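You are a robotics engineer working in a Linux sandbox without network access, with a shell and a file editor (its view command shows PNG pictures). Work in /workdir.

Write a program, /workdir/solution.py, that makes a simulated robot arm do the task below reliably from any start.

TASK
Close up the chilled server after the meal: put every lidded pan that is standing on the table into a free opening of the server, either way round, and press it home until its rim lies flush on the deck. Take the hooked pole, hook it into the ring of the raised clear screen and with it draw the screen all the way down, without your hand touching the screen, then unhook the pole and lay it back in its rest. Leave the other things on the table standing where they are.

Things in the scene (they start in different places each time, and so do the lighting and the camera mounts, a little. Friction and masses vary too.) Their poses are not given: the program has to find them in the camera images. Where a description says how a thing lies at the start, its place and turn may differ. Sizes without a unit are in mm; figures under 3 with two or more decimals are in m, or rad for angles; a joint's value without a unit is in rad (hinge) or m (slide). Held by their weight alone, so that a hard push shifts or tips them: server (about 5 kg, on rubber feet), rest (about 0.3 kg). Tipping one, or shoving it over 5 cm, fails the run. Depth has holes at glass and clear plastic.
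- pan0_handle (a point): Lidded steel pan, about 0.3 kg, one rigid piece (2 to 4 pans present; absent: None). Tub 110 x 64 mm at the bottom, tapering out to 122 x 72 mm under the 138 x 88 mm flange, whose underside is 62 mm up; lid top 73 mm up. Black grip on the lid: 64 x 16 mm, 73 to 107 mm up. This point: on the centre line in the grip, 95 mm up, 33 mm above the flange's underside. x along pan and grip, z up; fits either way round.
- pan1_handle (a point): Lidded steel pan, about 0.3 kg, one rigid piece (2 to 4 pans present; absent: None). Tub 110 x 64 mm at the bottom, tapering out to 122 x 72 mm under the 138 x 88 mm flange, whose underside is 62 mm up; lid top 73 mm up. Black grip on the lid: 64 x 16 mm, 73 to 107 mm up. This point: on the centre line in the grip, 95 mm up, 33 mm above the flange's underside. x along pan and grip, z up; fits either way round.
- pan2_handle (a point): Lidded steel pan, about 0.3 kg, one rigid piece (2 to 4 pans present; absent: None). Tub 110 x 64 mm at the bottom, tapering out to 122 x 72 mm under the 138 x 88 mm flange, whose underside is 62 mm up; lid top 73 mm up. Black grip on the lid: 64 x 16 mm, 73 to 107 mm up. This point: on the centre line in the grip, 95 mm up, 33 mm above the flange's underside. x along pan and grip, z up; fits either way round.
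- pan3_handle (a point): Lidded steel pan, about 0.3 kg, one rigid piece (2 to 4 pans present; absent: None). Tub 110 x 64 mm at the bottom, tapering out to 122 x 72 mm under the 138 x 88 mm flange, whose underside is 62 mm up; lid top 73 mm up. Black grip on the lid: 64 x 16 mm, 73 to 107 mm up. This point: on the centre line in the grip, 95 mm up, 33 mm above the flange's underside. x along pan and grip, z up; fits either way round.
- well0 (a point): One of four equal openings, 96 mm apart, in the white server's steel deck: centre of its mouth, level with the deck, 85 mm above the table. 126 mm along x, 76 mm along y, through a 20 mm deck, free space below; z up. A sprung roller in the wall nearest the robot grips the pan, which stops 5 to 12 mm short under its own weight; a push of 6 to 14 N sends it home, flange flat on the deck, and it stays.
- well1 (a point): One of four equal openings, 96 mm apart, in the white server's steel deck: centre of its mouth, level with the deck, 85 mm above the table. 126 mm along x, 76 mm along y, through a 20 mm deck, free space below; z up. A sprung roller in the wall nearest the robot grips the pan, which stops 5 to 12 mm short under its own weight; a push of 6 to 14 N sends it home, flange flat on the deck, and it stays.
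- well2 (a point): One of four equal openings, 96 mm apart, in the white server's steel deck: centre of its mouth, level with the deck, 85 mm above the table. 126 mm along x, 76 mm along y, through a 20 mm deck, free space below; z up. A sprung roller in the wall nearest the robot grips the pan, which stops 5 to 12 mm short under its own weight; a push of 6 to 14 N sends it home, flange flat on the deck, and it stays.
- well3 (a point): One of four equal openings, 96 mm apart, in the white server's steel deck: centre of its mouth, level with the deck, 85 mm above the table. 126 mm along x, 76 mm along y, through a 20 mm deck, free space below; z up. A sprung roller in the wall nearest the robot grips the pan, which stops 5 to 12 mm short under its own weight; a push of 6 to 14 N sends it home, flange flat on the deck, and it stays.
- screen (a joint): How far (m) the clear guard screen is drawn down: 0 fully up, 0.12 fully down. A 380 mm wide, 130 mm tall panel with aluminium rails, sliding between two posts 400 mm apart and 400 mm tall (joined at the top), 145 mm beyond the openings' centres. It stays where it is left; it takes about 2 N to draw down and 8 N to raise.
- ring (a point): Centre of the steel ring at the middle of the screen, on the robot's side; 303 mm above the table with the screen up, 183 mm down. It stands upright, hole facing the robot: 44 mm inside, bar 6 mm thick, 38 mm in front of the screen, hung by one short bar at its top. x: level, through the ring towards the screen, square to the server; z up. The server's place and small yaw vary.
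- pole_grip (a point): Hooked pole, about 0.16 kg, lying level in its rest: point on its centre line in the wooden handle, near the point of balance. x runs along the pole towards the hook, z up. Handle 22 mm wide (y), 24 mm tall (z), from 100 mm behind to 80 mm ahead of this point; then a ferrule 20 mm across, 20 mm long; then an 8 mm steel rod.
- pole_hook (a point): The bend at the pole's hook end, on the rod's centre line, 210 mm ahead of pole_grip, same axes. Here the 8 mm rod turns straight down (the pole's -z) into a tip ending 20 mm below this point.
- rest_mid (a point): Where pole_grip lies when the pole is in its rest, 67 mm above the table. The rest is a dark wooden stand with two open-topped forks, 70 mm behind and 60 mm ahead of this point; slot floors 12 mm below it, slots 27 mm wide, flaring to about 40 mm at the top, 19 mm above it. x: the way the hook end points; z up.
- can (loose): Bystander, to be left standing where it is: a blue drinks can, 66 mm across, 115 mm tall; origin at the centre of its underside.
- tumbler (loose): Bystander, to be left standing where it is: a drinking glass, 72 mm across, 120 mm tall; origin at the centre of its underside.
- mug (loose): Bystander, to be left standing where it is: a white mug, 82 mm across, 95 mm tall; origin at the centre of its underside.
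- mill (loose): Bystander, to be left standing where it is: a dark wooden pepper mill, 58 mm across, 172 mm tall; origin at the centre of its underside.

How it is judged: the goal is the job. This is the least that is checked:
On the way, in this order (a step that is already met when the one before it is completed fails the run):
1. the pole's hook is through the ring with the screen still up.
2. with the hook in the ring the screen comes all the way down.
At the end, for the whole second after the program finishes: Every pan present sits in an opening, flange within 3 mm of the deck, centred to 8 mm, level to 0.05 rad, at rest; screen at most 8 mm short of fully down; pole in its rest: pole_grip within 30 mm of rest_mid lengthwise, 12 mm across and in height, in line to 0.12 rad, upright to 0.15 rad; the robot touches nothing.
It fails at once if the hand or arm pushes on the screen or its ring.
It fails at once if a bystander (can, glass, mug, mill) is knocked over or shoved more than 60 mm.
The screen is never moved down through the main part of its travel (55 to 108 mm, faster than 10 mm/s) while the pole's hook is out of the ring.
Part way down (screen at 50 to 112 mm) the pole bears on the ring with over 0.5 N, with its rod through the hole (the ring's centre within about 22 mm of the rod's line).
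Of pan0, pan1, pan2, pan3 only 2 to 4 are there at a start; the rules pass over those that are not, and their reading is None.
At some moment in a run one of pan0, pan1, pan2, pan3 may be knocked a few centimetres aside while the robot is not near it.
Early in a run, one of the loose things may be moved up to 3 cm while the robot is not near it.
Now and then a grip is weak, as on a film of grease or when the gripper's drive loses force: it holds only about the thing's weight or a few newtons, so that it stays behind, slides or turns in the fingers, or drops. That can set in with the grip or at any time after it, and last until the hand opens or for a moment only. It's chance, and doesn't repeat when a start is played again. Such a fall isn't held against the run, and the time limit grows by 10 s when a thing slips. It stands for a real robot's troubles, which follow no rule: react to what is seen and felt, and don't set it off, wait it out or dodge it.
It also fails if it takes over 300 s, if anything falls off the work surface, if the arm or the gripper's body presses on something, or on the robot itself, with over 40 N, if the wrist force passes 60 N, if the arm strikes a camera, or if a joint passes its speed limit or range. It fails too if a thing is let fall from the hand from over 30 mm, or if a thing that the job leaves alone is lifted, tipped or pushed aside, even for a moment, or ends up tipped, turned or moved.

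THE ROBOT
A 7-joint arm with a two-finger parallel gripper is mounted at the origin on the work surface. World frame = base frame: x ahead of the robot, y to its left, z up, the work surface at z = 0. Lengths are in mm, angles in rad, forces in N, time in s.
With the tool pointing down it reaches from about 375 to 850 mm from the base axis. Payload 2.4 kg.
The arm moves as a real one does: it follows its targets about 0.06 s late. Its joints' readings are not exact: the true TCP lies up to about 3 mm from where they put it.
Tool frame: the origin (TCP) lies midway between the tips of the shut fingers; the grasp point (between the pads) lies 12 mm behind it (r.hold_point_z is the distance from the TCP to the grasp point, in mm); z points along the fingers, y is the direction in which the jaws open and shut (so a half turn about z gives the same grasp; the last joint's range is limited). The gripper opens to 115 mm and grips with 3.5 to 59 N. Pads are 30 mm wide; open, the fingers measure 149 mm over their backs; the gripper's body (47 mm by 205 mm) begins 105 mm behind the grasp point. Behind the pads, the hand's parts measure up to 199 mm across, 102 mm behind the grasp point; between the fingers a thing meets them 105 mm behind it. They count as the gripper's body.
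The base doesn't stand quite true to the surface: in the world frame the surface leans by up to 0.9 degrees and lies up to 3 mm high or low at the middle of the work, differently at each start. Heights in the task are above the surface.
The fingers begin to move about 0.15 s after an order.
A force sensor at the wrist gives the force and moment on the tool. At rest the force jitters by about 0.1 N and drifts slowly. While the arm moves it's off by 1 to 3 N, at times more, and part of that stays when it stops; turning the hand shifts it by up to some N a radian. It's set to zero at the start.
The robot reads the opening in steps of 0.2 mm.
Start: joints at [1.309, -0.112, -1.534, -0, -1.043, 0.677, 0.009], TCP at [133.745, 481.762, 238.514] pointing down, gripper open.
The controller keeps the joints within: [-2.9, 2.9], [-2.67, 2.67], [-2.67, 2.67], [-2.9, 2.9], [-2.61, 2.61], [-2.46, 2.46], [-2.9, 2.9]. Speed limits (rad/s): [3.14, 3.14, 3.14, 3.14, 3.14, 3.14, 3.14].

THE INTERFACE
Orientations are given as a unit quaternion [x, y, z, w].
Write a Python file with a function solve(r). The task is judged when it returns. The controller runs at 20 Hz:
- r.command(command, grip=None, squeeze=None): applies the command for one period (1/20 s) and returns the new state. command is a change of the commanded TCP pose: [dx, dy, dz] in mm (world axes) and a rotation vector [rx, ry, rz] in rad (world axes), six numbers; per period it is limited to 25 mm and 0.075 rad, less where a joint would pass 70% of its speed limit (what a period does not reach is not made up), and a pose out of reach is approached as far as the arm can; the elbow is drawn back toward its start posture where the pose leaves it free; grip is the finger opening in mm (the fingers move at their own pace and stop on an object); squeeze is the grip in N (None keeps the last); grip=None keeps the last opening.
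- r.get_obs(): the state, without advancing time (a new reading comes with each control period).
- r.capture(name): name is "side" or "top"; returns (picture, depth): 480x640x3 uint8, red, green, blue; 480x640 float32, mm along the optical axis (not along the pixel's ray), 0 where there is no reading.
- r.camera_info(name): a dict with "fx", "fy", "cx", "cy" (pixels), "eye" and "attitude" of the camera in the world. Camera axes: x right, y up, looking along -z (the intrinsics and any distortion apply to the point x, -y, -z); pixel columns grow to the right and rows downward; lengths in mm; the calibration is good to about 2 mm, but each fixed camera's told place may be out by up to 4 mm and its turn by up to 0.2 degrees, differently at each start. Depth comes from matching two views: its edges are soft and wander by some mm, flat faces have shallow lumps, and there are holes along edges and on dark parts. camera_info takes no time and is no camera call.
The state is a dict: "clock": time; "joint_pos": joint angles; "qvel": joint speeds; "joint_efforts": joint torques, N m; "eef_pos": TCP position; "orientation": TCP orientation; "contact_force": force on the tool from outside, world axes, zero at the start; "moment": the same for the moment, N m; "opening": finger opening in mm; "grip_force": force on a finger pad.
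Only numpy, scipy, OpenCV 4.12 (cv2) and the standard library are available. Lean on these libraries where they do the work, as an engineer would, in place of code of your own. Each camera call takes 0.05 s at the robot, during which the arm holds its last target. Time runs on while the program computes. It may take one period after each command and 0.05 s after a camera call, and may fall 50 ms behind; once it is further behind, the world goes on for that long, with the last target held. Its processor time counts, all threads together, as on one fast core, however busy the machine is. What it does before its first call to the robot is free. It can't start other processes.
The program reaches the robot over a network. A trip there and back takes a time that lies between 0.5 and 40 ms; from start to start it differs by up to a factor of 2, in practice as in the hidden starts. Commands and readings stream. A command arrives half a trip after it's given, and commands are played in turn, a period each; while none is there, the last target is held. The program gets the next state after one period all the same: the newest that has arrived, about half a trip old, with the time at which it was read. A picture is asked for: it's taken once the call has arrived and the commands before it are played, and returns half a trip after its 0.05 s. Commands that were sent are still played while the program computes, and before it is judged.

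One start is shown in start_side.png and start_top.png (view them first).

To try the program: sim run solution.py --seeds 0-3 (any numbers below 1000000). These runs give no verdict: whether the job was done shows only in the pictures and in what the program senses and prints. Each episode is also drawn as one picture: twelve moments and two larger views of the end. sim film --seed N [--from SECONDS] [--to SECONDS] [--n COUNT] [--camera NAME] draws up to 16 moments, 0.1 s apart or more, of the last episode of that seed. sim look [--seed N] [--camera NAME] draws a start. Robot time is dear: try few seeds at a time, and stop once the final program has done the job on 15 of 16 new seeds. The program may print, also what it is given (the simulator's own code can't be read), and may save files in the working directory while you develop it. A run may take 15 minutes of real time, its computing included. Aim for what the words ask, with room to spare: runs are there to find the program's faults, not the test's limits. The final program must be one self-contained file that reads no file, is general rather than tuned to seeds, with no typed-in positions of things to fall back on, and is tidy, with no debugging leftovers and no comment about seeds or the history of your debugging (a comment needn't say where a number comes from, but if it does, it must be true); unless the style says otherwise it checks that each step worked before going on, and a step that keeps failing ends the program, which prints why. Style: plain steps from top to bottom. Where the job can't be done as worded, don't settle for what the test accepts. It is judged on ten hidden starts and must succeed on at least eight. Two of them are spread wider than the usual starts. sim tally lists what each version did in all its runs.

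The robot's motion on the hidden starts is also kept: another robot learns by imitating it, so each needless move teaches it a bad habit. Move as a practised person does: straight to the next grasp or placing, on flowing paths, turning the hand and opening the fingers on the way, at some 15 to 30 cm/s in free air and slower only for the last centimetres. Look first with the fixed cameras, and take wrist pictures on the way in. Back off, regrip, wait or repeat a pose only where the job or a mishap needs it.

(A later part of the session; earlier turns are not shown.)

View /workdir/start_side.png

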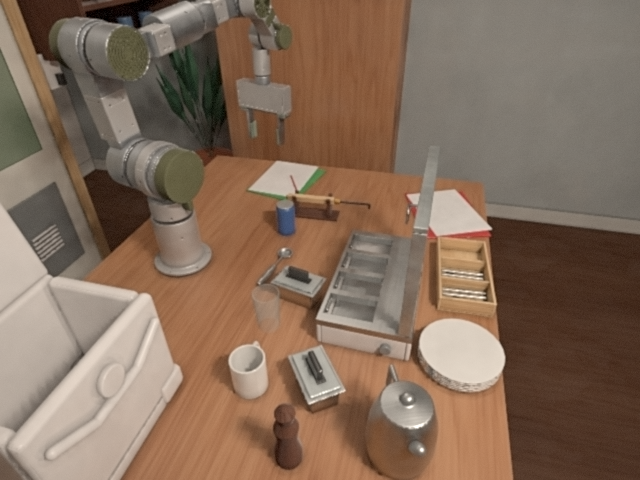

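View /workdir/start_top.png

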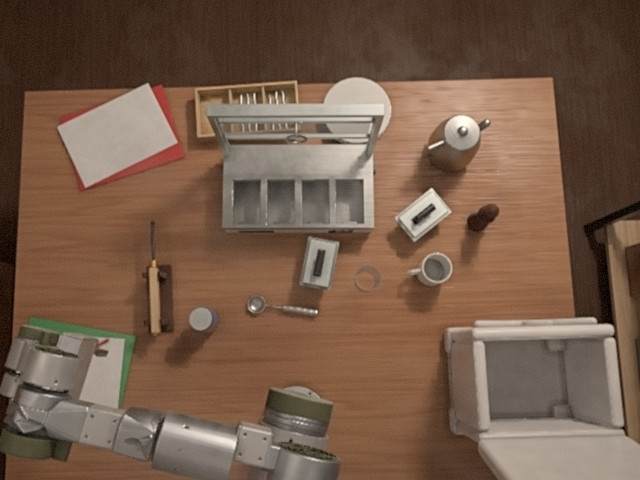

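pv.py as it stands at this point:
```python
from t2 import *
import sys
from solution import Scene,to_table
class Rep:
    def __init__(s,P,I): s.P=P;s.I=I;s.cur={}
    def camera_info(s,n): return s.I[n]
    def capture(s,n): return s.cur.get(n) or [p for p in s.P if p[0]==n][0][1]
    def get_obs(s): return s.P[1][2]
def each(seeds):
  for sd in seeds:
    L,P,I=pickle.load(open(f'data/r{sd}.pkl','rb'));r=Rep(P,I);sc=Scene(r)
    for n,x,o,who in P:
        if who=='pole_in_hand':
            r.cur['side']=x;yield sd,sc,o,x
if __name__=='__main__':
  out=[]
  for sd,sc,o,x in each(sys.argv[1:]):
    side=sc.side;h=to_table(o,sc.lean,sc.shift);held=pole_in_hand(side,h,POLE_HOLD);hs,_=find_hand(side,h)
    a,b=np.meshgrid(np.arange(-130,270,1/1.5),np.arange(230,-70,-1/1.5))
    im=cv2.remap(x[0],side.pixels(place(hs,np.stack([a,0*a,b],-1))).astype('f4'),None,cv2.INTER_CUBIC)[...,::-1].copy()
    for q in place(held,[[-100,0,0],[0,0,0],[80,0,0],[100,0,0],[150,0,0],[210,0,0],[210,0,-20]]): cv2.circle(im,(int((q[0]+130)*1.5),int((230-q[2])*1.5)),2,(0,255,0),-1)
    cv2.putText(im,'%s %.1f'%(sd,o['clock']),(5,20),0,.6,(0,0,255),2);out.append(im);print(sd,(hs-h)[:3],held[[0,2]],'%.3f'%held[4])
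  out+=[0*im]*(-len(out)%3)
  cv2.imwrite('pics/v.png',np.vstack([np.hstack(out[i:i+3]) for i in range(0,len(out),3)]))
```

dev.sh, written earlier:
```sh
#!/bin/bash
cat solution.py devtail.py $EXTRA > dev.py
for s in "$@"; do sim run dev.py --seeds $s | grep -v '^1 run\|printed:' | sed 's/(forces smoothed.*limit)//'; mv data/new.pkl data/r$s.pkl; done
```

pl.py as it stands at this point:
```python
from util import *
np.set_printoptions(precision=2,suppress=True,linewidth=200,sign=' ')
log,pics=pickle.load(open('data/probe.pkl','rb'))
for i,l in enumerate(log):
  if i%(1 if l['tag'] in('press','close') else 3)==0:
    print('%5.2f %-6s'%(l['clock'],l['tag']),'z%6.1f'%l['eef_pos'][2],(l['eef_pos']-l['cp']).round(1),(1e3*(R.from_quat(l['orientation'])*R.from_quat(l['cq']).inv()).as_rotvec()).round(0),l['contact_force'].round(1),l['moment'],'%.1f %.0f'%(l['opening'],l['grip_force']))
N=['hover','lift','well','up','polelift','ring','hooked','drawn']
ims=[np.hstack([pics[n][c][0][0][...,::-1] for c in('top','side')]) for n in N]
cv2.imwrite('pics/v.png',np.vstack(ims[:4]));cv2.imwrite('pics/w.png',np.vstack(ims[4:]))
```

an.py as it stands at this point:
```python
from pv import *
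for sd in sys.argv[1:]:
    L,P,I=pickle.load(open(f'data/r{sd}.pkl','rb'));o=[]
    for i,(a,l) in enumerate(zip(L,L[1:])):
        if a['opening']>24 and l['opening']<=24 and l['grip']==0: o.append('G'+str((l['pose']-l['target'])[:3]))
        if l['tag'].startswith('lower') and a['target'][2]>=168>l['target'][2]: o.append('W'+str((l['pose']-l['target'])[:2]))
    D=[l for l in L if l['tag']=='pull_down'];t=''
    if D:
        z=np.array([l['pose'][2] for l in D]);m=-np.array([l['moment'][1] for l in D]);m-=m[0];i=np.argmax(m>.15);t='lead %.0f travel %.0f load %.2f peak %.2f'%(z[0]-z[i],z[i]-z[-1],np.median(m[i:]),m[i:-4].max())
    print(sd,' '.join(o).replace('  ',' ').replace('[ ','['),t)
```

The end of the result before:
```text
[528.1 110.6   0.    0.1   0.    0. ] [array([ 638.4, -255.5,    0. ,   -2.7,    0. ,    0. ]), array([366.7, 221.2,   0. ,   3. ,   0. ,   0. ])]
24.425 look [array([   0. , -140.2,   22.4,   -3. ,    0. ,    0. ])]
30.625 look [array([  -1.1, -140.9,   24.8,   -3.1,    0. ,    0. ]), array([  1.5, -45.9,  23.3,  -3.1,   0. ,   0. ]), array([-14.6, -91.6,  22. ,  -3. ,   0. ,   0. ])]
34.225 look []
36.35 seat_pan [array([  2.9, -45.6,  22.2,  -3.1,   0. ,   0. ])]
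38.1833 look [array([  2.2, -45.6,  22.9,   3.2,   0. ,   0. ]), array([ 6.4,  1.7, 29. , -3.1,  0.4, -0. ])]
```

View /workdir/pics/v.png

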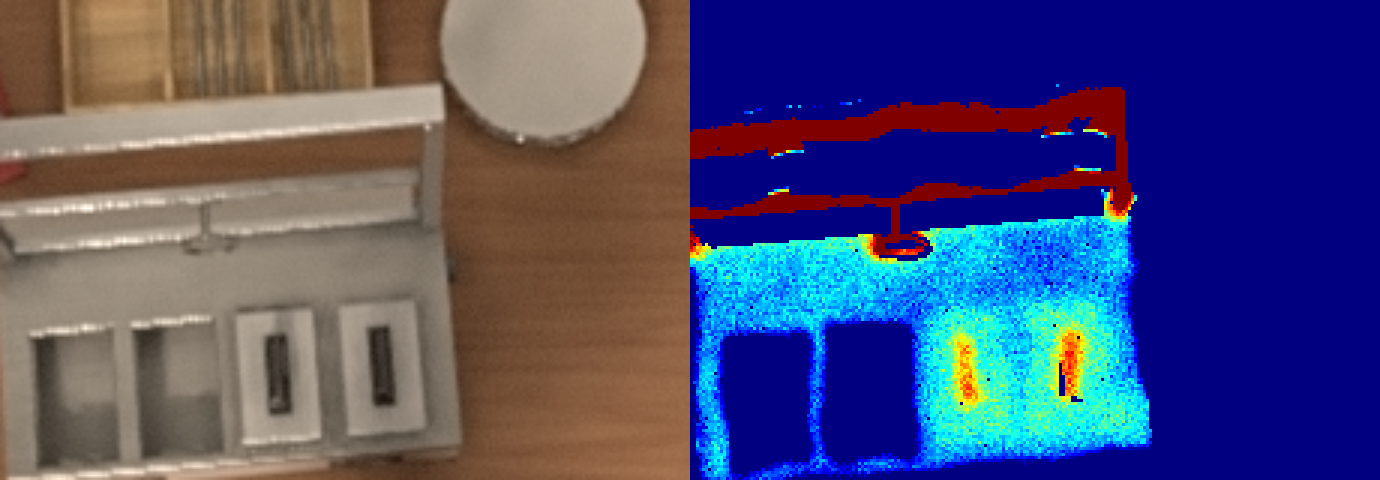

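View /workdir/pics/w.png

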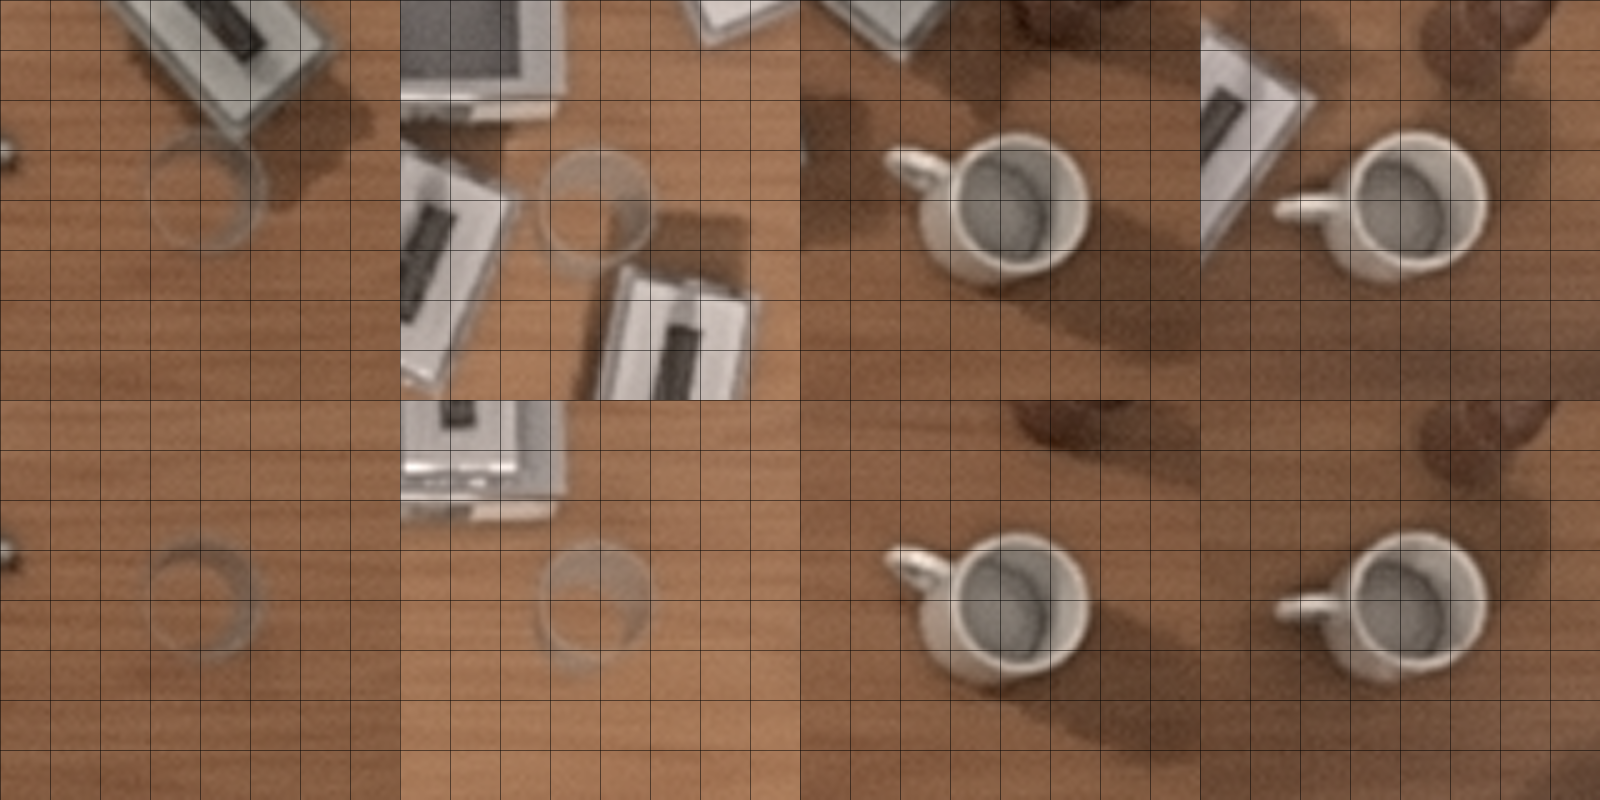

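```bash
cd /workdir && python3 - <<'E'
import subprocess,cv2,numpy as np
def frames(s,ts,cam):
    o=[]
    for a,b in zip(ts[::2],ts[1::2]):
        p=subprocess.run(f'sim film --seed {s} --from {a} --to {b} --n 2 --camera {cam}',shell=True,capture_output=True,text=True).stdout.split()[-1]
        im=cv2.imread(p);o+=[im[:,:600],im[:,600:]]
    return o
rows=[]
for s,(x,y) in {105:(345,296),113:(364,234)}.items():
    ts=list(range(0,32,2));o=[]
    for t,im in zip(ts,frames(s,ts,'top')):
        q=cv2.resize(im[y-33:y+33,x-33:x+33],None,fx=3,fy=3,interpolation=2);q[::33]=q[::33]//2;q[:,::33]=q[:,::33]//2
        cv2.putText(q,str(t),(3,15),0,.5,(0,255,255),1);o.append(q)
    rows+=[np.hstack(o[:8]),np.hstack(o[8:])]
cv2.imwrite('pics/w.png',np.vstack(rows))
E
```

View /workdir/pics/w.png

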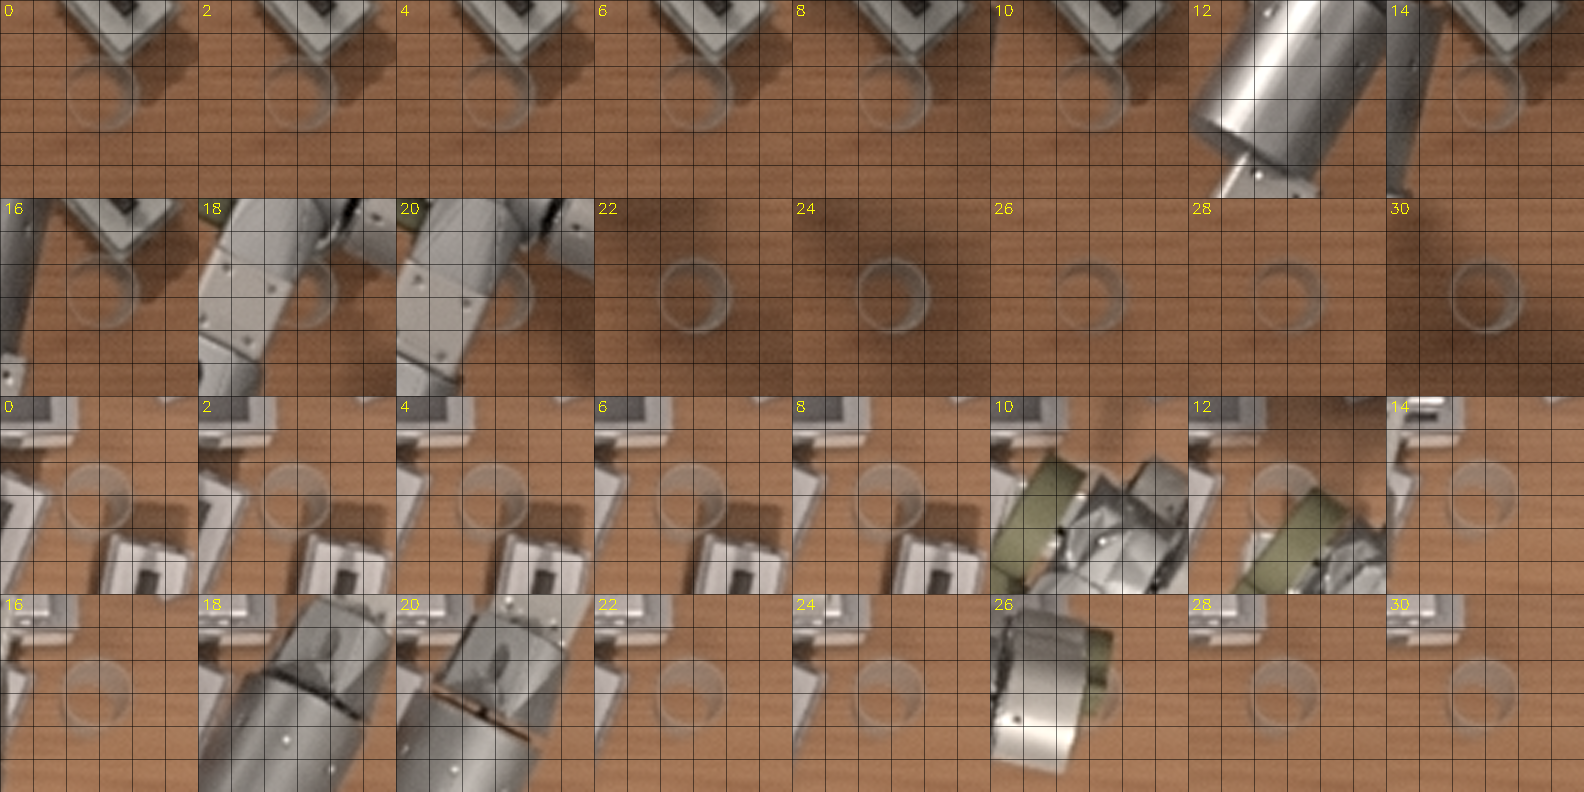

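```bash
cd /workdir && ./dev.sh 105 113; python3 - <<'E'
import pickle,numpy as np
np.set_printoptions(precision=1,suppress=True,linewidth=200)
for s,(a,b) in {105:(17.5,21),113:(9.5,13)}.items():
    L,P,I=pickle.load(open(f'data/r{s}.pkl','rb'))
    i=[k for k,l in enumerate(L) if a<l['clock']<b and l['tag'] in('close_on',) ] or [k for k,l in enumerate(L) if a<l['clock']<b and l['tag']=='carry']
    t0=L[i[0]]['target'];print(s,t0)
    for l in L[i[0]-6:i[0]+32]:
        print('%.2f'%l['clock'],l['tag'][:6],(l['target']-t0)[:3],(l['pose']-t0)[:3],(l['pose']-t0)[3:]*1000,l['contact_force'],'%.1f'%l['opening'])
E
```

```text
seed 105: ran (41.93 s, 1.08 s of it while the program computed)
  peaks : {'wrist_N': 27.83, 'joint_speed': 0.52}
    9.2 lower_into_well (None, array([-3.6, -0.1,  2.6]))
    16.4 lower_into_well (None, array([0.4, 0. , 0.4]))
    20.4 the grip is weak: gripping again
    25.4 lower_into_well (None, array([ 2.7, -0.1,  0.1]))
    31.0 pole_in_hand [-15.47  18.42   0.  ]
    34.5 pull_down (np.float64(1.4), 'drop before 12.5')
    40.5 done: 3 pans home, screen down, pole in its rest
    40.5 final [array([-6.1,  1. , -2. ]), array([-6.7,  2.2, -2.3]), array([-7.3,  2.9,  2. ])] drop [np.float32(122.017334)]
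    40.5 weak onsets [(19.7, 'carry')]
seed 105 drawn, picture: /workdir/pics/film_95_105.png
seed 113: ran (47.07 s, 1.26 s of it while the program computed)
  peaks : {'wrist_N': 23.7, 'joint_speed': 0.31}
    8.1 lower_into_well (None, array([ 1.7, -0.2,  1.4]))
    15.9 lower_into_well (None, array([ 5.2, -0.4, -0.2]))
    23.4 lower_into_well (None, array([0.6, 0.2, 0.5]))
    30.5 lower_into_well (None, array([ 4.8,  0.2, -0.1]))
    35.5 pole_in_hand [-18.03  14.5    0.  ]
    39.3 pull_down (np.float64(-2.7), 'drop before 14.4')
    45.6 done: 4 pans home, screen down, pole in its rest
    45.6 final [array([ 2. ,  0.2, -0.1]), array([ 1.7, -1.6, -1.3]), array([ 2.3, -0.2, -0. ]), array([ 2. , -2.2, -1.5])] drop [np.float32(120.73712)]
    45.6 weak onsets []
seed 113 drawn, picture: /workdir/pics/film_96_113.png
105 [ 379.7 -180.2   83.1    0.7    0.     0. ]
19.16 come_d [0.  0.  1.9] [-1.2  0.4  7.4] [-0.   2.   3.6] [ 0.  -0.6 -1.2] 47.1
19.21 come_d [0.  0.  0.7] [-0.8  0.2  4.1] [-0.   1.6  2.8] [ 0.  -0.6 -0.8] 43.0
19.26 come_d [0.  0.  0.1] [-0.5  0.1  1.9] [-0.   1.3  1.9] [-0.  -0.3 -0.8] 37.5
19.31 come_d [ 0.  0. -0.] [-0.2 -0.   0.5] [-0.   1.   1.2] [ 0.5 -0.  -0.4] 31.5
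19.36 come_d [ 0.   0.  -0.1] [ 0.1 -0.2  0. ] [-0.   0.6  0.4] [ 0.6 -0.6 -0.6] 25.4
19.57 hold [ 0.   0.  -0.1] [ 0.4 -0.3  0.1] [ 0.   0.3 -0.4] [ 0.4 -0.5  0.5] 15.9
19.62 carry [0. 0. 0.] [ 1.1 -0.7  0.2] [ 0.1 -0.4 -2.1] [ 0.4 -0.5  0.4] 15.9
19.67 carry [0.  0.  0.2] [ 1.1 -0.7  0.2] [ 0.2 -0.4 -2.1] [ 0.3 -0.5  0.3] 15.9
19.72 carry [0.  0.  0.8] [ 1.1 -0.7  0.2] [ 0.2 -0.4 -2.1] [ 0.3 -0.5  0.3] 15.9
19.77 halt [0.  0.  1.3] [ 1.1 -0.7  0.2] [ 0.2 -0.4 -2.1] [ 0.3 -0.5  0.4] 15.9
19.82 halt [0.  0.  1.5] [ 1.1 -0.7  0.2] [ 0.2 -0.4 -2.1] [ 0.4 -0.4  0.3] 15.9
19.87 halt [0.  0.  1.6] [ 1.1 -0.7  0.2] [ 0.2 -0.4 -2.1] [ 0.3 -0.4  0.3] 15.9
19.92 carry [0.  0.  1.6] [ 1.1 -0.7  0.2] [ 0.2 -0.4 -2.1] [ 0.5 -0.5  0.1] 15.9
19.97 carry [0.  0.  1.5] [ 1.1 -0.7  0.2] [ 0.2 -0.4 -2.1] [ 1.  -0.7 -0.6] 15.9
20.02 carry [0.  0.  1.3] [ 1.1 -0.7  0.2] [ 0.2 -0.3 -2. ] [ 0.8 -0.5 -0.3] 15.9
20.07 carry [0.  0.  1.1] [ 0.9 -0.6  0.2] [ 0.2 -0.  -1.3] [ 1.  -0.7 -1. ] 15.9
20.12 carry [0.  0.  0.8] [ 0.6 -0.5  0.2] [ 0.2  0.2 -0.7] [ 0.6 -0.5 -1.6] 15.9
20.17 carry [0.  0.  0.5] [ 0.3 -0.3  0.3] [0.2 0.5 0. ] [ 0.5 -0.7 -2.3] 15.9
20.22 carry [0.  0.  0.2] [-0.1 -0.1  0.4] [0.1 0.8 0.7] [ 0.3 -0.4 -2.2] 15.9
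20.27 carry [0.  0.  0.1] [-0.3 -0.   0.4] [0.1 0.9 1. ] [ 0.3 -0.4 -2. ] 15.9
20.32 carry [ 0.  0. -0.] [-0.2 -0.   0.6] [0.1 0.9 0.8] [ 0.3 -0.6 -2.1] 15.9
20.37 carry [ 0.   0.  -0.1] [-0.2 -0.   0.7] [0.1 0.8 0.7] [ 0.2 -0.2 -2.2] 15.9
20.42 hold [ 0.   0.  -0.1] [-0.2 -0.   0.7] [0.1 0.7 0.6] [ 0.1 -0.2 -2. ] 15.9
20.47 hold [ 0.   0.  -0.1] [-0.2 -0.   0.8] [0.1 0.7 0.5] [ 0.3 -0.2 -1.9] 15.9
20.52 hold [ 0.   0.  -0.1] [-0.2 -0.   0.8] [0.1 0.6 0.4] [ 0.2 -0.1 -1.5] 15.9
20.57 hold [ 0.   0.  -0.1] [-0.2 -0.   0.8] [0.1 0.6 0.4] [ 0.3  0.1 -0.3] 16.8
20.62 hold [ 0.   0.  -0.1] [-0.3  0.   0.8] [0.  0.6 0.5] [ 0.6 -0.7 -0.6] 21.0
20.67 hold [ 0.   0.  -0.1] [-0.2 -0.3  1. ] [-0.2  0.5 -0.2] [ 0.3 -0.5 -0.4] 26.5
20.72 hold [ 0.   0.  -0.1] [-0.2 -0.3  1. ] [-0.3  0.5 -0.2] [ 0.3 -0.4 -0.6] 31.2
20.77 hold [ 0.   0.  -0.1] [-0.2 -0.1  0.9] [-0.4  0.2  0.2] [ 0.3 -0.4 -0.5] 33.0
20.82 hold [ 0.   0.  -0.1] [-0.3  0.1  0.8] [-0.4  0.   0.5] [ 0.5 -0.5 -0.5] 33.7
20.87 hold [ 0.   0.  -0.1] [-0.4  0.2  0.7] [-0.4  0.   0.6] [ 0.5 -0.5 -0.4] 33.8
20.92 hold [ 0.   0.  -0.1] [-0.4  0.2  0.7] [-0.4  0.   0.7] [ 0.2 -0.3 -0.4] 33.0
20.97 hold [ 0.   0.  -0.1] [-0.4  0.2  0.6] [-0.4  0.   0.8] [ 0.3 -0.4 -0.3] 28.9
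21.02 hold [ 0.   0.  -0.1] [-0.4  0.3  0.6] [-0.4  0.   0.9] [ 0.4 -0.3 -0.4] 23.6
21.07 hold [ 0.   0.  -0.1] [-0.5  0.3  0.6] [-0.4  0.   1. ] [ 0.3 -0.4 -0.4] 17.6
21.12 hold [ 0.   0.  -0.1] [-0.5  0.3  0.5] [-0.4  0.   1. ] [ 0.3 -0.4  0.8] 15.9
21.17 carry [0. 0. 0.] [-0.4  0.3  0.5] [-0.4 -0.   0.9] [ 0.2 -0.4 -0.3] 15.9
113 [ 345.1 -270.2   83.1   -0.2    0.     0. ]
11.43 come_d [0.  0.  1.9] [-0.6  1.1  6.7] [0.3 3.4 2.6] [ 0.5 -1.1 -0.6] 46.5
11.48 come_d [0.  0.  0.7] [-0.4  0.9  3.6] [0.3 2.7 2.2] [ 0.1 -0.6 -0.8] 42.1
11.53 come_d [0.  0.  0.1] [-0.1  0.7  1.5] [0.2 2.  1.9] [ 0.1 -0.4 -0.3] 36.6
11.58 come_d [ 0.  0. -0.] [0.1 0.6 0.3] [0.2 1.3 1.6] [-0.1 -0.5 -0.5] 30.6
11.63 come_d [ 0.   0.  -0.1] [ 0.3  0.4 -0.1] [0.2 0.6 1.2] [ 0.  -0.7 -0.3] 24.5
11.82 hold [ 0.   0.  -0.1] [0.6 0.1 0. ] [ 0.2 -0.2  0.8] [ 0.2 -0.9  0.7] 15.9
11.87 carry [0. 0. 0.] [ 0.9 -0.4  0.2] [-0.4 -1.3  0.2] [ 0.2 -0.9  0.4] 15.9
11.92 carry [0.  0.  0.2] [ 0.9 -0.4  0.2] [-0.4 -1.3  0.2] [ 0.2 -0.9  0.4] 15.9
11.97 carry [0.  0.  0.8] [ 0.9 -0.4  0.2] [-0.4 -1.3  0.2] [ 0.2 -0.7  0.4] 15.9
12.02 carry [0. 0. 2.] [ 0.9 -0.4  0.2] [-0.4 -1.3  0.2] [ 0.1 -0.7  0.5] 15.9
12.07 carry [0.  0.  4.2] [ 0.9 -0.4  0.2] [-0.4 -1.3  0.2] [ 0.4 -0.8  0.5] 15.9
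12.12 carry [0.  0.  7.9] [ 0.9 -0.4  0.2] [-0.4 -1.3  0.2] [ 1.1 -2.1 -2.7] 15.9
12.17 carry [ 0.   0.  13.4] [ 0.8 -0.4  0.2] [-0.3 -1.2  0.2] [ 0.2 -1.2 -5.9] 15.9
12.22 carry [ 0.   0.  20.9] [-1.3  1.4  1.2] [-0.6  4.2  3.2] [-1.1  0.4 -6.1] 15.9
12.27 carry [ 0.   0.  30.3] [-4.2  3.8  5.2] [-0.2 12.1  7.1] [-0.9  0.  -5. ] 15.9
12.32 carry [ 0.   0.  41.5] [-4.3  3.8 12.7] [-0.2 12.3  7.1] [ 0.7 -0.6 -3.6] 15.9
12.37 carry [ 0.   0.  53.8] [-2.1  2.1 23.3] [0.  6.7 4. ] [-0.8 -1.4 -3.5] 15.9
12.42 carry [ 0.  0. 67.] [-0.5  0.4 35.9] [0.2 2.  0.9] [-0.7 -2.6 -2.6] 15.9
12.47 carry [ 0.   0.  80.4] [ 0.5 -0.6 49.2] [ 0.2 -1.  -1. ] [-0.7 -1.1 -3. ] 15.9
12.52 carry [ 0.1  0.  93.8] [ 0.9 -0.8 62.8] [ 0.1 -2.4 -1.5] [ 0.  -0.8 -2.8] 15.9
12.57 carry [  0.6   0.3 106.9] [ 1.  -0.9 76.5] [ 0.1 -2.9 -1.7] [ 0.6 -0.1 -3.5] 15.9
12.62 carry [  2.   1. 119.] [ 1.  -0.9 90.3] [ 0.2 -3.2 -2. ] [ 0.4 -0.5 -3.3] 15.9
12.67 carry [  4.9   2.5 129.7] [  1.3  -1.  103.8] [ 0.4 -3.7 -2.1] [ 0.5 -0.8 -2.6] 15.9
12.72 carry [  9.8   5.  138.5] [  1.8  -1.3 116.7] [ 0.2 -4.1 -2.6] [-1.3 -2.4 -2.2] 15.9
12.77 carry [ 16.8   8.6 145.2] [  3.3  -1.5 128.5] [ 0.  -4.7 -4.1] [-1.8 -0.4 -1.7] 15.9
12.82 carry [ 25.8  13.1 150. ] [  7.3   0.3 139.4] [ 3.6 -6.8 -5.2] [-1.9 -0.9 -0.6] 15.9
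12.87 carry [ 36.3  18.5 153.2] [ 14.    2.8 148.6] [  9.8 -10.1  -6.9] [-0.9 -2.9 -1. ] 15.9
12.92 carry [ 47.7  24.3 155.4] [ 22.1   7.  154.5] [ 18.4 -10.7  -7. ] [-2.5 -1.1 -2.4] 15.9
12.97 carry [ 59.5  30.3 157.1] [ 30.6  13.3 157.6] [29.5 -6.6 -4.8] [-0.7  0.  -3.3] 15.9
13.02 carry [ 71.5  36.4 158.4] [ 41.3  19.4 159.3] [42.  -4.6 -3.6] [-0.2 -0.3 -2.9] 15.9
13.07 carry [ 83.5  42.5 159.6] [ 53.3  25.4 160.5] [55.2 -4.5 -3.4] [ 0.5 -0.3 -3.5] 15.9
13.12 carry [ 95.5  48.6 160.4] [ 65.5  31.5 161.5] [68.7 -4.1 -3.2] [ 0.5  0.2 -2.9] 15.9
13.17 carry [107.5  54.7 161. ] [ 77.4  37.7 162.5] [82.  -3.3 -2.9] [ 0.  -0.8 -2.7] 15.9
13.22 carry [119.5  60.9 161.3] [ 89.3  43.8 163.2] [95.2 -2.8 -2.7] [-0.5 -0.3 -3.6] 15.9
13.27 carry [131.5  67.  161.3] [101.4  49.8 163.9] [108.3  -2.6  -2.7] [-0.4 -0.3 -3.6] 15.9
13.32 carry [143.5  73.1 161. ] [113.5  55.8 164.2] [121.4  -2.5  -2.7] [-0.3 -1.2 -2.9] 15.9
13.37 carry [155.5  79.2 160.4] [125.5  61.8 164.3] [134.5  -2.3  -2.6] [ 0.2  0.4 -2.3] 15.9
13.42 carry [167.5  85.3 159.5] [137.5  67.9 163.9] [147.6  -2.1  -2.5] [ 0.5 -0.9 -3.4] 15.9
```

```bash
cd /workdir && sim tally | tail -2; sed -n 509,528p solution.py; cat > wob.py <<'E'
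import pickle,sys,glob,numpy as np
np.set_printoptions(precision=1,suppress=True,linewidth=220)
for s in sys.argv[1:]:
    L,P,I=pickle.load(open(f'data/r{s}.pkl','rb'))
    for k in range(1,len(L)-30):
        if L[k]['tag']=='carry' and L[k-1]['tag']!='carry' and L[k+20]['pose'][2]>L[k]['pose'][2]+40:
            p0=L[k]['pose'];u=p0[:2]/np.hypot(*p0[:2]);D=np.array([l['pose']-p0 for l in L[k:k+40]]);D=D[:np.argmax(D[:,2]>110)]
            r=D[:,:2]@u;t=D[:,:2]@[-u[1],u[0]];i=r.argmin()
            print(s,'%.1f R %.0f'%(L[k]['clock'],np.hypot(*p0[:2])),'in %.1f at z %.1f out %.1f tang %.1f'%(r[i],D[i,2],r.max(),np.abs(t).max()),len(D), r[5:])
E
python3 wob.py 103 105 107 113 40 41 42 43 44 45
python3 - <<'E'
from pv import *
for sd in (105,113):
    L,P,I=pickle.load(open(f'data/r{sd}.pkl','rb'));r=Rep(P,I);sc=Scene(r)
    x=[p for p in P if p[0]=='top'][0][1]
    o=[]
    xs,ys=np.arange(520,160,-.6),np.arange(-50,-400,-.6)
    for z in (64,120):
        px=sc.top.pixels(box(xs,ys,[z]).reshape(len(xs),len(ys),3)).astype('f4')
        o.append(cv2.remap(x[0],px,None,2)[...,::-1])
    h=sc.top.heights();c=cv2.applyColorMap(np.nan_to_num(np.clip((h+20)*1.6,0,255)).astype('u1'),cv2.COLORMAP_JET);c[np.isnan(h)]=255
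    o.append(cv2.remap(c,px,None,0))
    cv2.imwrite(f'pics/g{sd}.png',np.hstack(o))
cv2.imwrite('pics/w.png',np.vstack([cv2.imread(f'pics/g{s}.png') for s in (105,113)]))
E
```

View /workdir/pics/w.png

```text
version 13, solution.py as it stands: 16 runs, on seeds 100-115; peak wrist force 30 N, highest fall 0 mm, largest shift of a thing to be left alone 5 mm
version 14, dev.py: 4 runs, on seeds 103,105,107,113; peak wrist force 28 N, highest fall 0 mm, largest shift of a thing to be left alone 3 mm
    def take(self, state):
        self.state = state
        self.pose = to_table(state, self.lean, self.shift)
        self.force = self.lean.inv().apply(state["contact_force"])
        self.moment = self.lean.inv().apply(state["moment"])
        self.faint = self.faint + 1 if state["grip_force"] < 0.88 * self.squeeze else 0

    def step(self, target, free=True):
        """One period. In free air, an offset along axes that have been still for a while is made up."""
        change = target - self.target
        if free:
            moved = np.abs(self.sent[-1] - self.sent[0])
            still = np.repeat([moved[:2].max() < 2, moved[:3].max() < 5, moved[3:].max() < 0.01], [2, 1, 3])
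            change = change + 0.06 * still * np.clip(self.sent[-2] - self.pose, -MADE_UP, MADE_UP)
        turn = (rotation(self.target + change) * rotation(self.target).inv()).as_rotvec()
        self.target = np.array(target)
        self.sent.append(self.target)
        command = np.r_[self.lean.apply(change[:3]), self.lean.apply(turn)]
        self.take(self.r.command(command, grip=self.opening, squeeze=self.squeeze))

103 3.6 R 428 in -4.5 at z 11.6 out 1.5 tang 0.5 17 [-0.  -0.  -1.1 -3.9 -4.5 -2.7 -0.7  0.7  1.3  1.3  1.3  1.5]
103 10.8 R 689 in -8.4 at z 6.5 out 1.5 tang 0.3 17 [-0.  -0.  -0.9 -5.1 -8.4 -7.4 -3.9 -0.8  0.9  1.5  1.3  0.8]
103 18.1 R 580 in -10.7 at z 109.5 out 1.4 tang 5.6 18 [  0.3   0.3   0.1  -3.   -5.2  -3.9  -1.4   0.6   1.4   0.9  -1.1  -5.  -10.7]
103 34.3 R 543 in -2.3 at z 66.4 out 0.7 tang 8.7 18 [ 0.   0.  -0.  -0.1  0.3  0.7 -0.3 -1.3 -2.2 -2.3 -1.6 -0.8 -0.6]
105 4.8 R 472 in -5.8 at z 9.8 out 1.7 tang 0.5 17 [ 0.   0.  -0.5 -3.7 -5.8 -4.3 -1.4  0.7  1.7  1.6  1.3  1.3]
105 12.6 R 631 in -8.4 at z 7.3 out 1.4 tang 0.5 17 [ 0.  -0.  -1.2 -5.6 -8.4 -6.8 -3.2 -0.4  1.   1.4  1.2  0.9]
105 21.2 R 420 in -3.3 at z 6.4 out 1.5 tang 0.1 17 [-0.8 -1.7 -2.5 -3.3 -3.1 -2.  -0.7  0.5  1.1  1.2  1.3  1.5]
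105 28.5 R 495 in -4.3 at z 105.9 out 2.0 tang 14.0 18 [ 0.4  0.4  0.  -2.5 -4.  -2.7 -0.7  0.9  1.7  2.   1.2 -0.9 -4.3]
107 5.2 R 454 in -8.1 at z 9.4 out 0.7 tang 0.4 17 [-0.  -0.  -2.3 -6.7 -8.1 -5.6 -2.2 -0.1  0.7  0.5  0.3  0.6]
107 12.2 R 443 in -6.0 at z 11.2 out 0.8 tang 0.5 17 [ 0.  -0.  -1.6 -5.2 -6.  -3.9 -1.4  0.2  0.8  0.7  0.6  0.8]
107 19.0 R 567 in -6.3 at z 108.5 out 0.7 tang 9.2 18 [ 0.1  0.1 -0.7 -3.7 -5.4 -4.6 -2.4 -0.4  0.6  0.7 -0.3 -2.6 -6.3]
113 3.7 R 461 in -5.5 at z 11.7 out 1.7 tang 0.9 17 [ 0.1  0.1 -1.  -4.3 -5.5 -3.5 -0.7  1.1  1.7  1.4  1.2  1.4]
113 11.9 R 439 in -6.7 at z 12.6 out 0.7 tang 0.4 17 [-0.  -0.1 -2.8 -6.6 -6.7 -3.9 -1.6 -0.2  0.3  0.4  0.5  0.7]
113 19.3 R 711 in -7.0 at z 7.6 out 2.2 tang 0.5 17 [-0.  -0.  -0.7 -4.3 -7.  -5.8 -2.5  0.3  1.8  2.2  1.8  1.3]
113 26.4 R 448 in -5.1 at z 12.9 out 1.1 tang 1.4 17 [-0.  -0.1 -2.1 -5.1 -5.1 -2.9 -0.8  0.5  0.9  0.9  0.8  1.1]
113 33.1 R 606 in -12.8 at z 107.9 out 0.3 tang 6.1 18 [ -0.1  -0.1  -1.1  -4.4  -6.2  -5.1  -2.7  -0.6   0.3  -0.1  -2.4  -6.7 -12.8]
40 4.0 R 447 in -6.0 at z 10.1 out 1.2 tang 0.5 17 [ 0.   0.  -0.9 -4.6 -6.  -4.1 -1.4  0.4  1.1  1.1  1.   1.2]
40 12.7 R 487 in -7.5 at z 10.2 out 0.7 tang 1.0 17 [ 0.  -0.  -2.2 -6.5 -7.5 -4.9 -1.8  0.   0.7  0.7  0.5  0.6]
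40 20.1 R 618 in -7.8 at z 8.1 out 1.3 tang 0.9 17 [-0.  -0.  -1.3 -5.5 -7.8 -6.  -2.7 -0.3  0.9  1.3  1.1  0.8]
40 28.1 R 484 in -6.6 at z 10.8 out 0.9 tang 0.8 17 [-0.  -0.  -1.8 -5.6 -6.6 -4.2 -1.5  0.2  0.9  0.9  0.7  0.8]
40 35.4 R 462 in -4.8 at z 10.9 out 1.8 tang 12.8 18 [ 0.3  0.3 -0.6 -3.7 -4.8 -3.1 -0.9  0.5  1.4  1.8  1.4  0.4 -1.3]
41 4.1 R 419 in -6.3 at z 11.3 out 0.9 tang 1.6 17 [-0.  -0.  -2.  -5.8 -6.3 -3.9 -1.3  0.2  0.6  0.5  0.5  0.9]
41 11.5 R 638 in -8.4 at z 7.5 out 1.6 tang 0.9 17 [-0.  -0.  -1.2 -5.6 -8.4 -6.8 -3.1 -0.1  1.2  1.6  1.4  1.1]
41 19.3 R 419 in -7.2 at z 11.5 out 0.2 tang 1.9 17 [-0.  -0.2 -3.1 -6.9 -7.2 -4.4 -1.7 -0.1  0.2 -0.  -0.   0.2]
41 26.9 R 517 in -5.4 at z 107.7 out 0.8 tang 10.9 18 [ 0.1  0.  -1.  -3.7 -5.2 -4.5 -2.5 -0.6  0.5  0.8  0.  -2.  -5.4]
42 3.7 R 455 in -5.4 at z 11.9 out 1.6 tang 0.9 17 [ 0.1  0.1 -1.1 -4.4 -5.4 -3.4 -0.7  1.1  1.6  1.4  1.2  1.4]
42 11.6 R 487 in -5.2 at z 12.3 out 1.4 tang 1.2 17 [ 0.  -0.  -1.7 -4.9 -5.2 -2.9 -0.6  0.7  1.3  1.3  1.2  1.4]
42 19.3 R 650 in -7.4 at z 8.9 out 2.2 tang 1.1 17 [-0.  -0.  -1.1 -5.1 -7.4 -5.5 -1.9  0.8  1.9  2.2  1.8  1.4]
42 26.8 R 437 in -5.8 at z 5.5 out 0.8 tang 1.6 17 [-0.  -0.1 -2.7 -5.8 -5.5 -3.  -0.9  0.3  0.7  0.6  0.6  0.8]
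42 33.7 R 598 in -4.9 at z 11.3 out 1.2 tang 5.9 17 [ 0.1  0.1 -0.8 -3.7 -4.9 -3.6 -1.4  0.4  1.2  0.9 -0.6 -3.5]
43 4.8 R 443 in -6.6 at z 4.9 out 0.9 tang 0.2 17 [-0.  -0.1 -3.  -6.6 -6.4 -3.6 -1.1  0.3  0.7  0.6  0.6  0.9]
43 12.2 R 652 in -7.6 at z 8.8 out 2.1 tang 0.8 17 [-0.  -0.  -1.3 -5.3 -7.6 -5.7 -2.1  0.6  1.8  2.1  1.8  1.3]
43 19.4 R 505 in -4.7 at z 12.2 out 1.5 tang 8.4 17 [ 0.2  0.3 -0.7 -3.7 -4.7 -3.1 -0.8  0.7  1.3  1.5  0.5 -1.8]
44 5.1 R 440 in -6.9 at z 10.7 out 1.0 tang 0.6 17 [-0.  -0.1 -1.8 -5.9 -6.9 -4.4 -1.6  0.2  0.9  0.8  0.7  1. ]
44 12.2 R 592 in -8.2 at z 8.8 out 1.2 tang 0.9 17 [ 0.  -0.  -1.4 -6.  -8.2 -6.1 -2.6 -0.1  1.   1.2  1.1  0.9]
44 20.3 R 449 in -5.1 at z 11.2 out 1.5 tang 1.7 17 [-0.   0.  -1.1 -4.1 -5.1 -3.3 -0.9  0.7  1.4  1.5  1.3  1.5]
44 27.0 R 554 in -10.1 at z 107.5 out 1.2 tang 9.3 18 [  0.2   0.3  -0.6  -4.   -5.3  -3.7  -1.4   0.4   1.2   1.   -0.8  -4.5 -10.1]
45 4.4 R 441 in -7.8 at z 9.9 out 0.7 tang 0.2 17 [-0.  -0.  -1.6 -6.  -7.8 -5.5 -2.1  0.1  0.7  0.4  0.2  0.4]
45 11.7 R 570 in -8.9 at z 8.7 out 0.7 tang 0.7 17 [-0.  -0.  -2.  -6.9 -8.9 -6.5 -2.9 -0.4  0.5  0.7  0.5  0.3]
45 19.1 R 522 in -5.6 at z 108.3 out 0.9 tang 12.6 18 [ 0.3  0.3 -0.7 -3.8 -5.2 -4.2 -2.  -0.2  0.7  0.9  0.1 -2.1 -5.6]
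```

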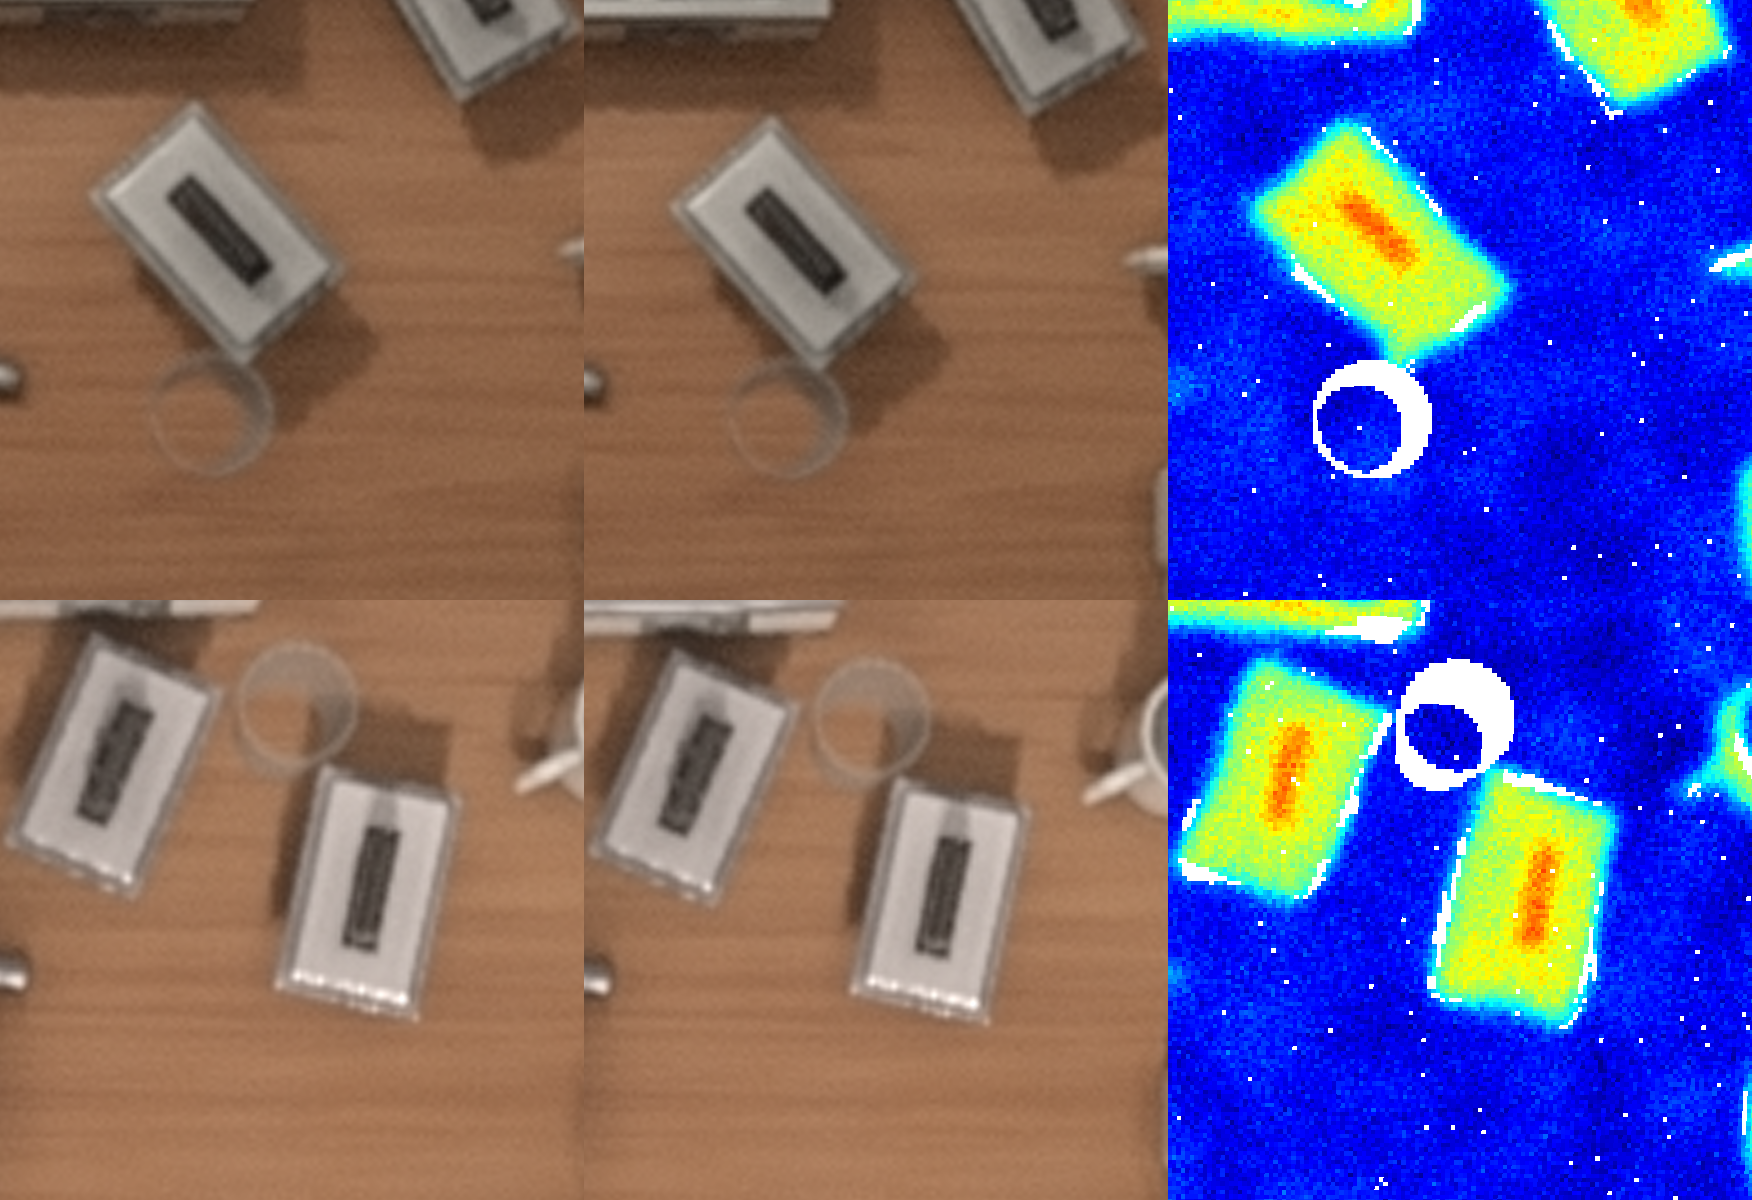

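```bash
cd /workdir && cp solution.py sol_v13.py && cat solution.py > probe.py && cat >> probe.py <<'E'

def swung(pose, angle, L=400):
    pivot = pose_of(*pose[:2], pose[2] + L, np.arctan2(pose[1], pose[0]))
    return compose(compose(pivot, pose_of(pitch=-angle)), compose(inverse(pivot), pose))
def solve(r):
    np.set_printoptions(precision=1,suppress=True,linewidth=220)
    sc=Scene(r);arm=Arm(r,sc.lean,sc.shift)
    for R,b in ((430,.45),(660,.8)):
        s=pose_of(R*np.cos(b),R*np.sin(b),140,0.2);u=s[:2]/R
        travel(arm,sc,raised(s,220))
        for a,z1,v,z2 in ((0,12,70,40),(0,6,15,40),(.015,12,70,40),(.022,12,70,35),(.015,8,50,30),(.02,10,40,30)):
            arm.move([(raised(s,170),190),(s,NEAR)]);arm.hold(4)
            p0=arm.pose;D=[]
            arm.move([(swung(s+pose_of(z=z1),a),v),(s+pose_of(z=z2),FAST),(s+pose_of(z=120),FAST)],lambda:D.append(arm.pose-p0))
            D=np.array(D);print(R,a,z1,v,z2,(D[:,:2]@u)[4:-5]);print('      z',D[4:-5,2])
E
sim run probe.py --seeds 105
```

```text
seed 105: ran (35.22 s, 0.19 s of it while the program computed)
  peaks (forces smoothed over 0.04 s; joint_speed as a share of its limit): {'wrist_N': 2.22, 'joint_speed': 0.21}
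  printed:
    430 0 12 70 40 [ 0.1  0.  -1.  -2.5 -2.9 -2.1 -0.9 -0.   0.3  0.6  1.1  1.7]
          z [ 0.1  0.1  1.   4.7 11.4 21.1 32.8 45.5 58.6 72.1 85.1 96.7]
    430 0 6 15 40 [ 0.1  0.1  0.   0.1  0.1 -0.  -1.1 -2.4 -3.1 -3.  -2.4 -1.5 -0.6 -0.1  0.3  0.9  1.3]
          z [ 0.1  0.1  0.   0.1  0.1  0.1  0.3  1.9  5.6 12.1 21.4 32.9 45.9 59.4 73.2 86.2 97.8]
    430 0.015 12 70 40 [0.1 0.1 0.1 0.8 1.1 1.2 1.4 1.5 1.2 0.9 1.  1.6]
          z [ 0.1  0.1  0.4  3.1  9.1 17.7 28.4 40.5 53.3 66.7 80.1 92.6]
    430 0.022 12 70 35 [0.1 0.1 0.  1.2 2.8 3.4 2.9 2.2 1.8 1.2 1.1 1.5 2.1]
          z [ 0.1  0.1  0.2  1.9  6.8 14.4 23.9 35.1 47.4 60.5 73.9 86.9 98.4]
    430 0.015 8 50 30 [0.1 0.1 0.  0.4 1.2 1.2 1.2 1.2 1.3 1.  1.1 1.6 2.1]
          z [ 0.1  0.1  0.   1.1  5.1 12.6 22.5 34.2 47.  60.5 74.1 87.1 98.5]
    430 0.02 10 40 30 [0.1 0.1 0.  0.1 0.4 2.1 3.9 4.4 3.1 1.8 1.3 1.  1.  1.3 1.9]
          z [ 0.1  0.1  0.   0.1  0.6  2.8  7.3 13.7 21.9 32.  43.9 56.9 70.4 83.7 95.8]
    660 0 12 70 40 [-0.1  0.  -0.3 -1.5 -2.1 -2.4 -1.7 -0.2  1.   1.5  1.7  2.1]
          z [-0.4 -0.1  1.4  4.8 10.4 18.9 30.7 44.6 59.  72.9 85.9 97.6]
    660 0 6 15 40 [ 0.2  0.3  0.3  0.2  0.2 -0.1 -1.1 -2.3 -2.9 -3.2 -3.3 -2.3 -0.8  0.4  0.9  1.2  1.6]
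          z [ 0.1  0.2  0.3  0.1  0.1  0.1  0.4  1.7  4.8 10.2 18.8 30.8 45.  59.7 73.8 86.9 98.6]
    660 0.015 12 70 40 [0.2 0.3 0.4 1.1 0.6 0.1 0.5 1.1 1.6 1.6 1.5 1.7]
          z [ 0.1  0.2  0.5  2.3  6.8 14.8 26.  39.3 53.5 67.4 80.8 93.3]
    660 0.022 12 70 35 [0.2 0.3 0.3 1.3 2.7 2.3 1.8 1.8 1.8 1.7 1.5 1.7 2.2]
          z [ 0.1  0.2  0.3  1.3  4.8 11.5 21.3 33.5 47.  60.9 74.5 87.6 99.2]
    660 0.015 8 50 30 [0.2 0.3 0.3 0.6 1.4 0.4 0.  0.5 1.3 1.6 1.6 1.8 2.1]
          z [ 0.1  0.2  0.3  0.8  3.6  9.8 19.5 32.2 46.5 60.8 74.6 87.6 99.2]
    660 0.02 10 40 30 [0.2 0.3 0.3 0.2 0.4 1.8 3.7 3.6 2.4 1.6 1.3 1.3 1.4 1.6 2.1]
          z [ 0.1  0.2  0.3  0.1  0.4  1.9  5.2 11.  19.5 30.4 43.2 57.  70.9 84.4 96.6]
seed 105 drawn, picture: /workdir/pics/film_97_105.png
1 run
```

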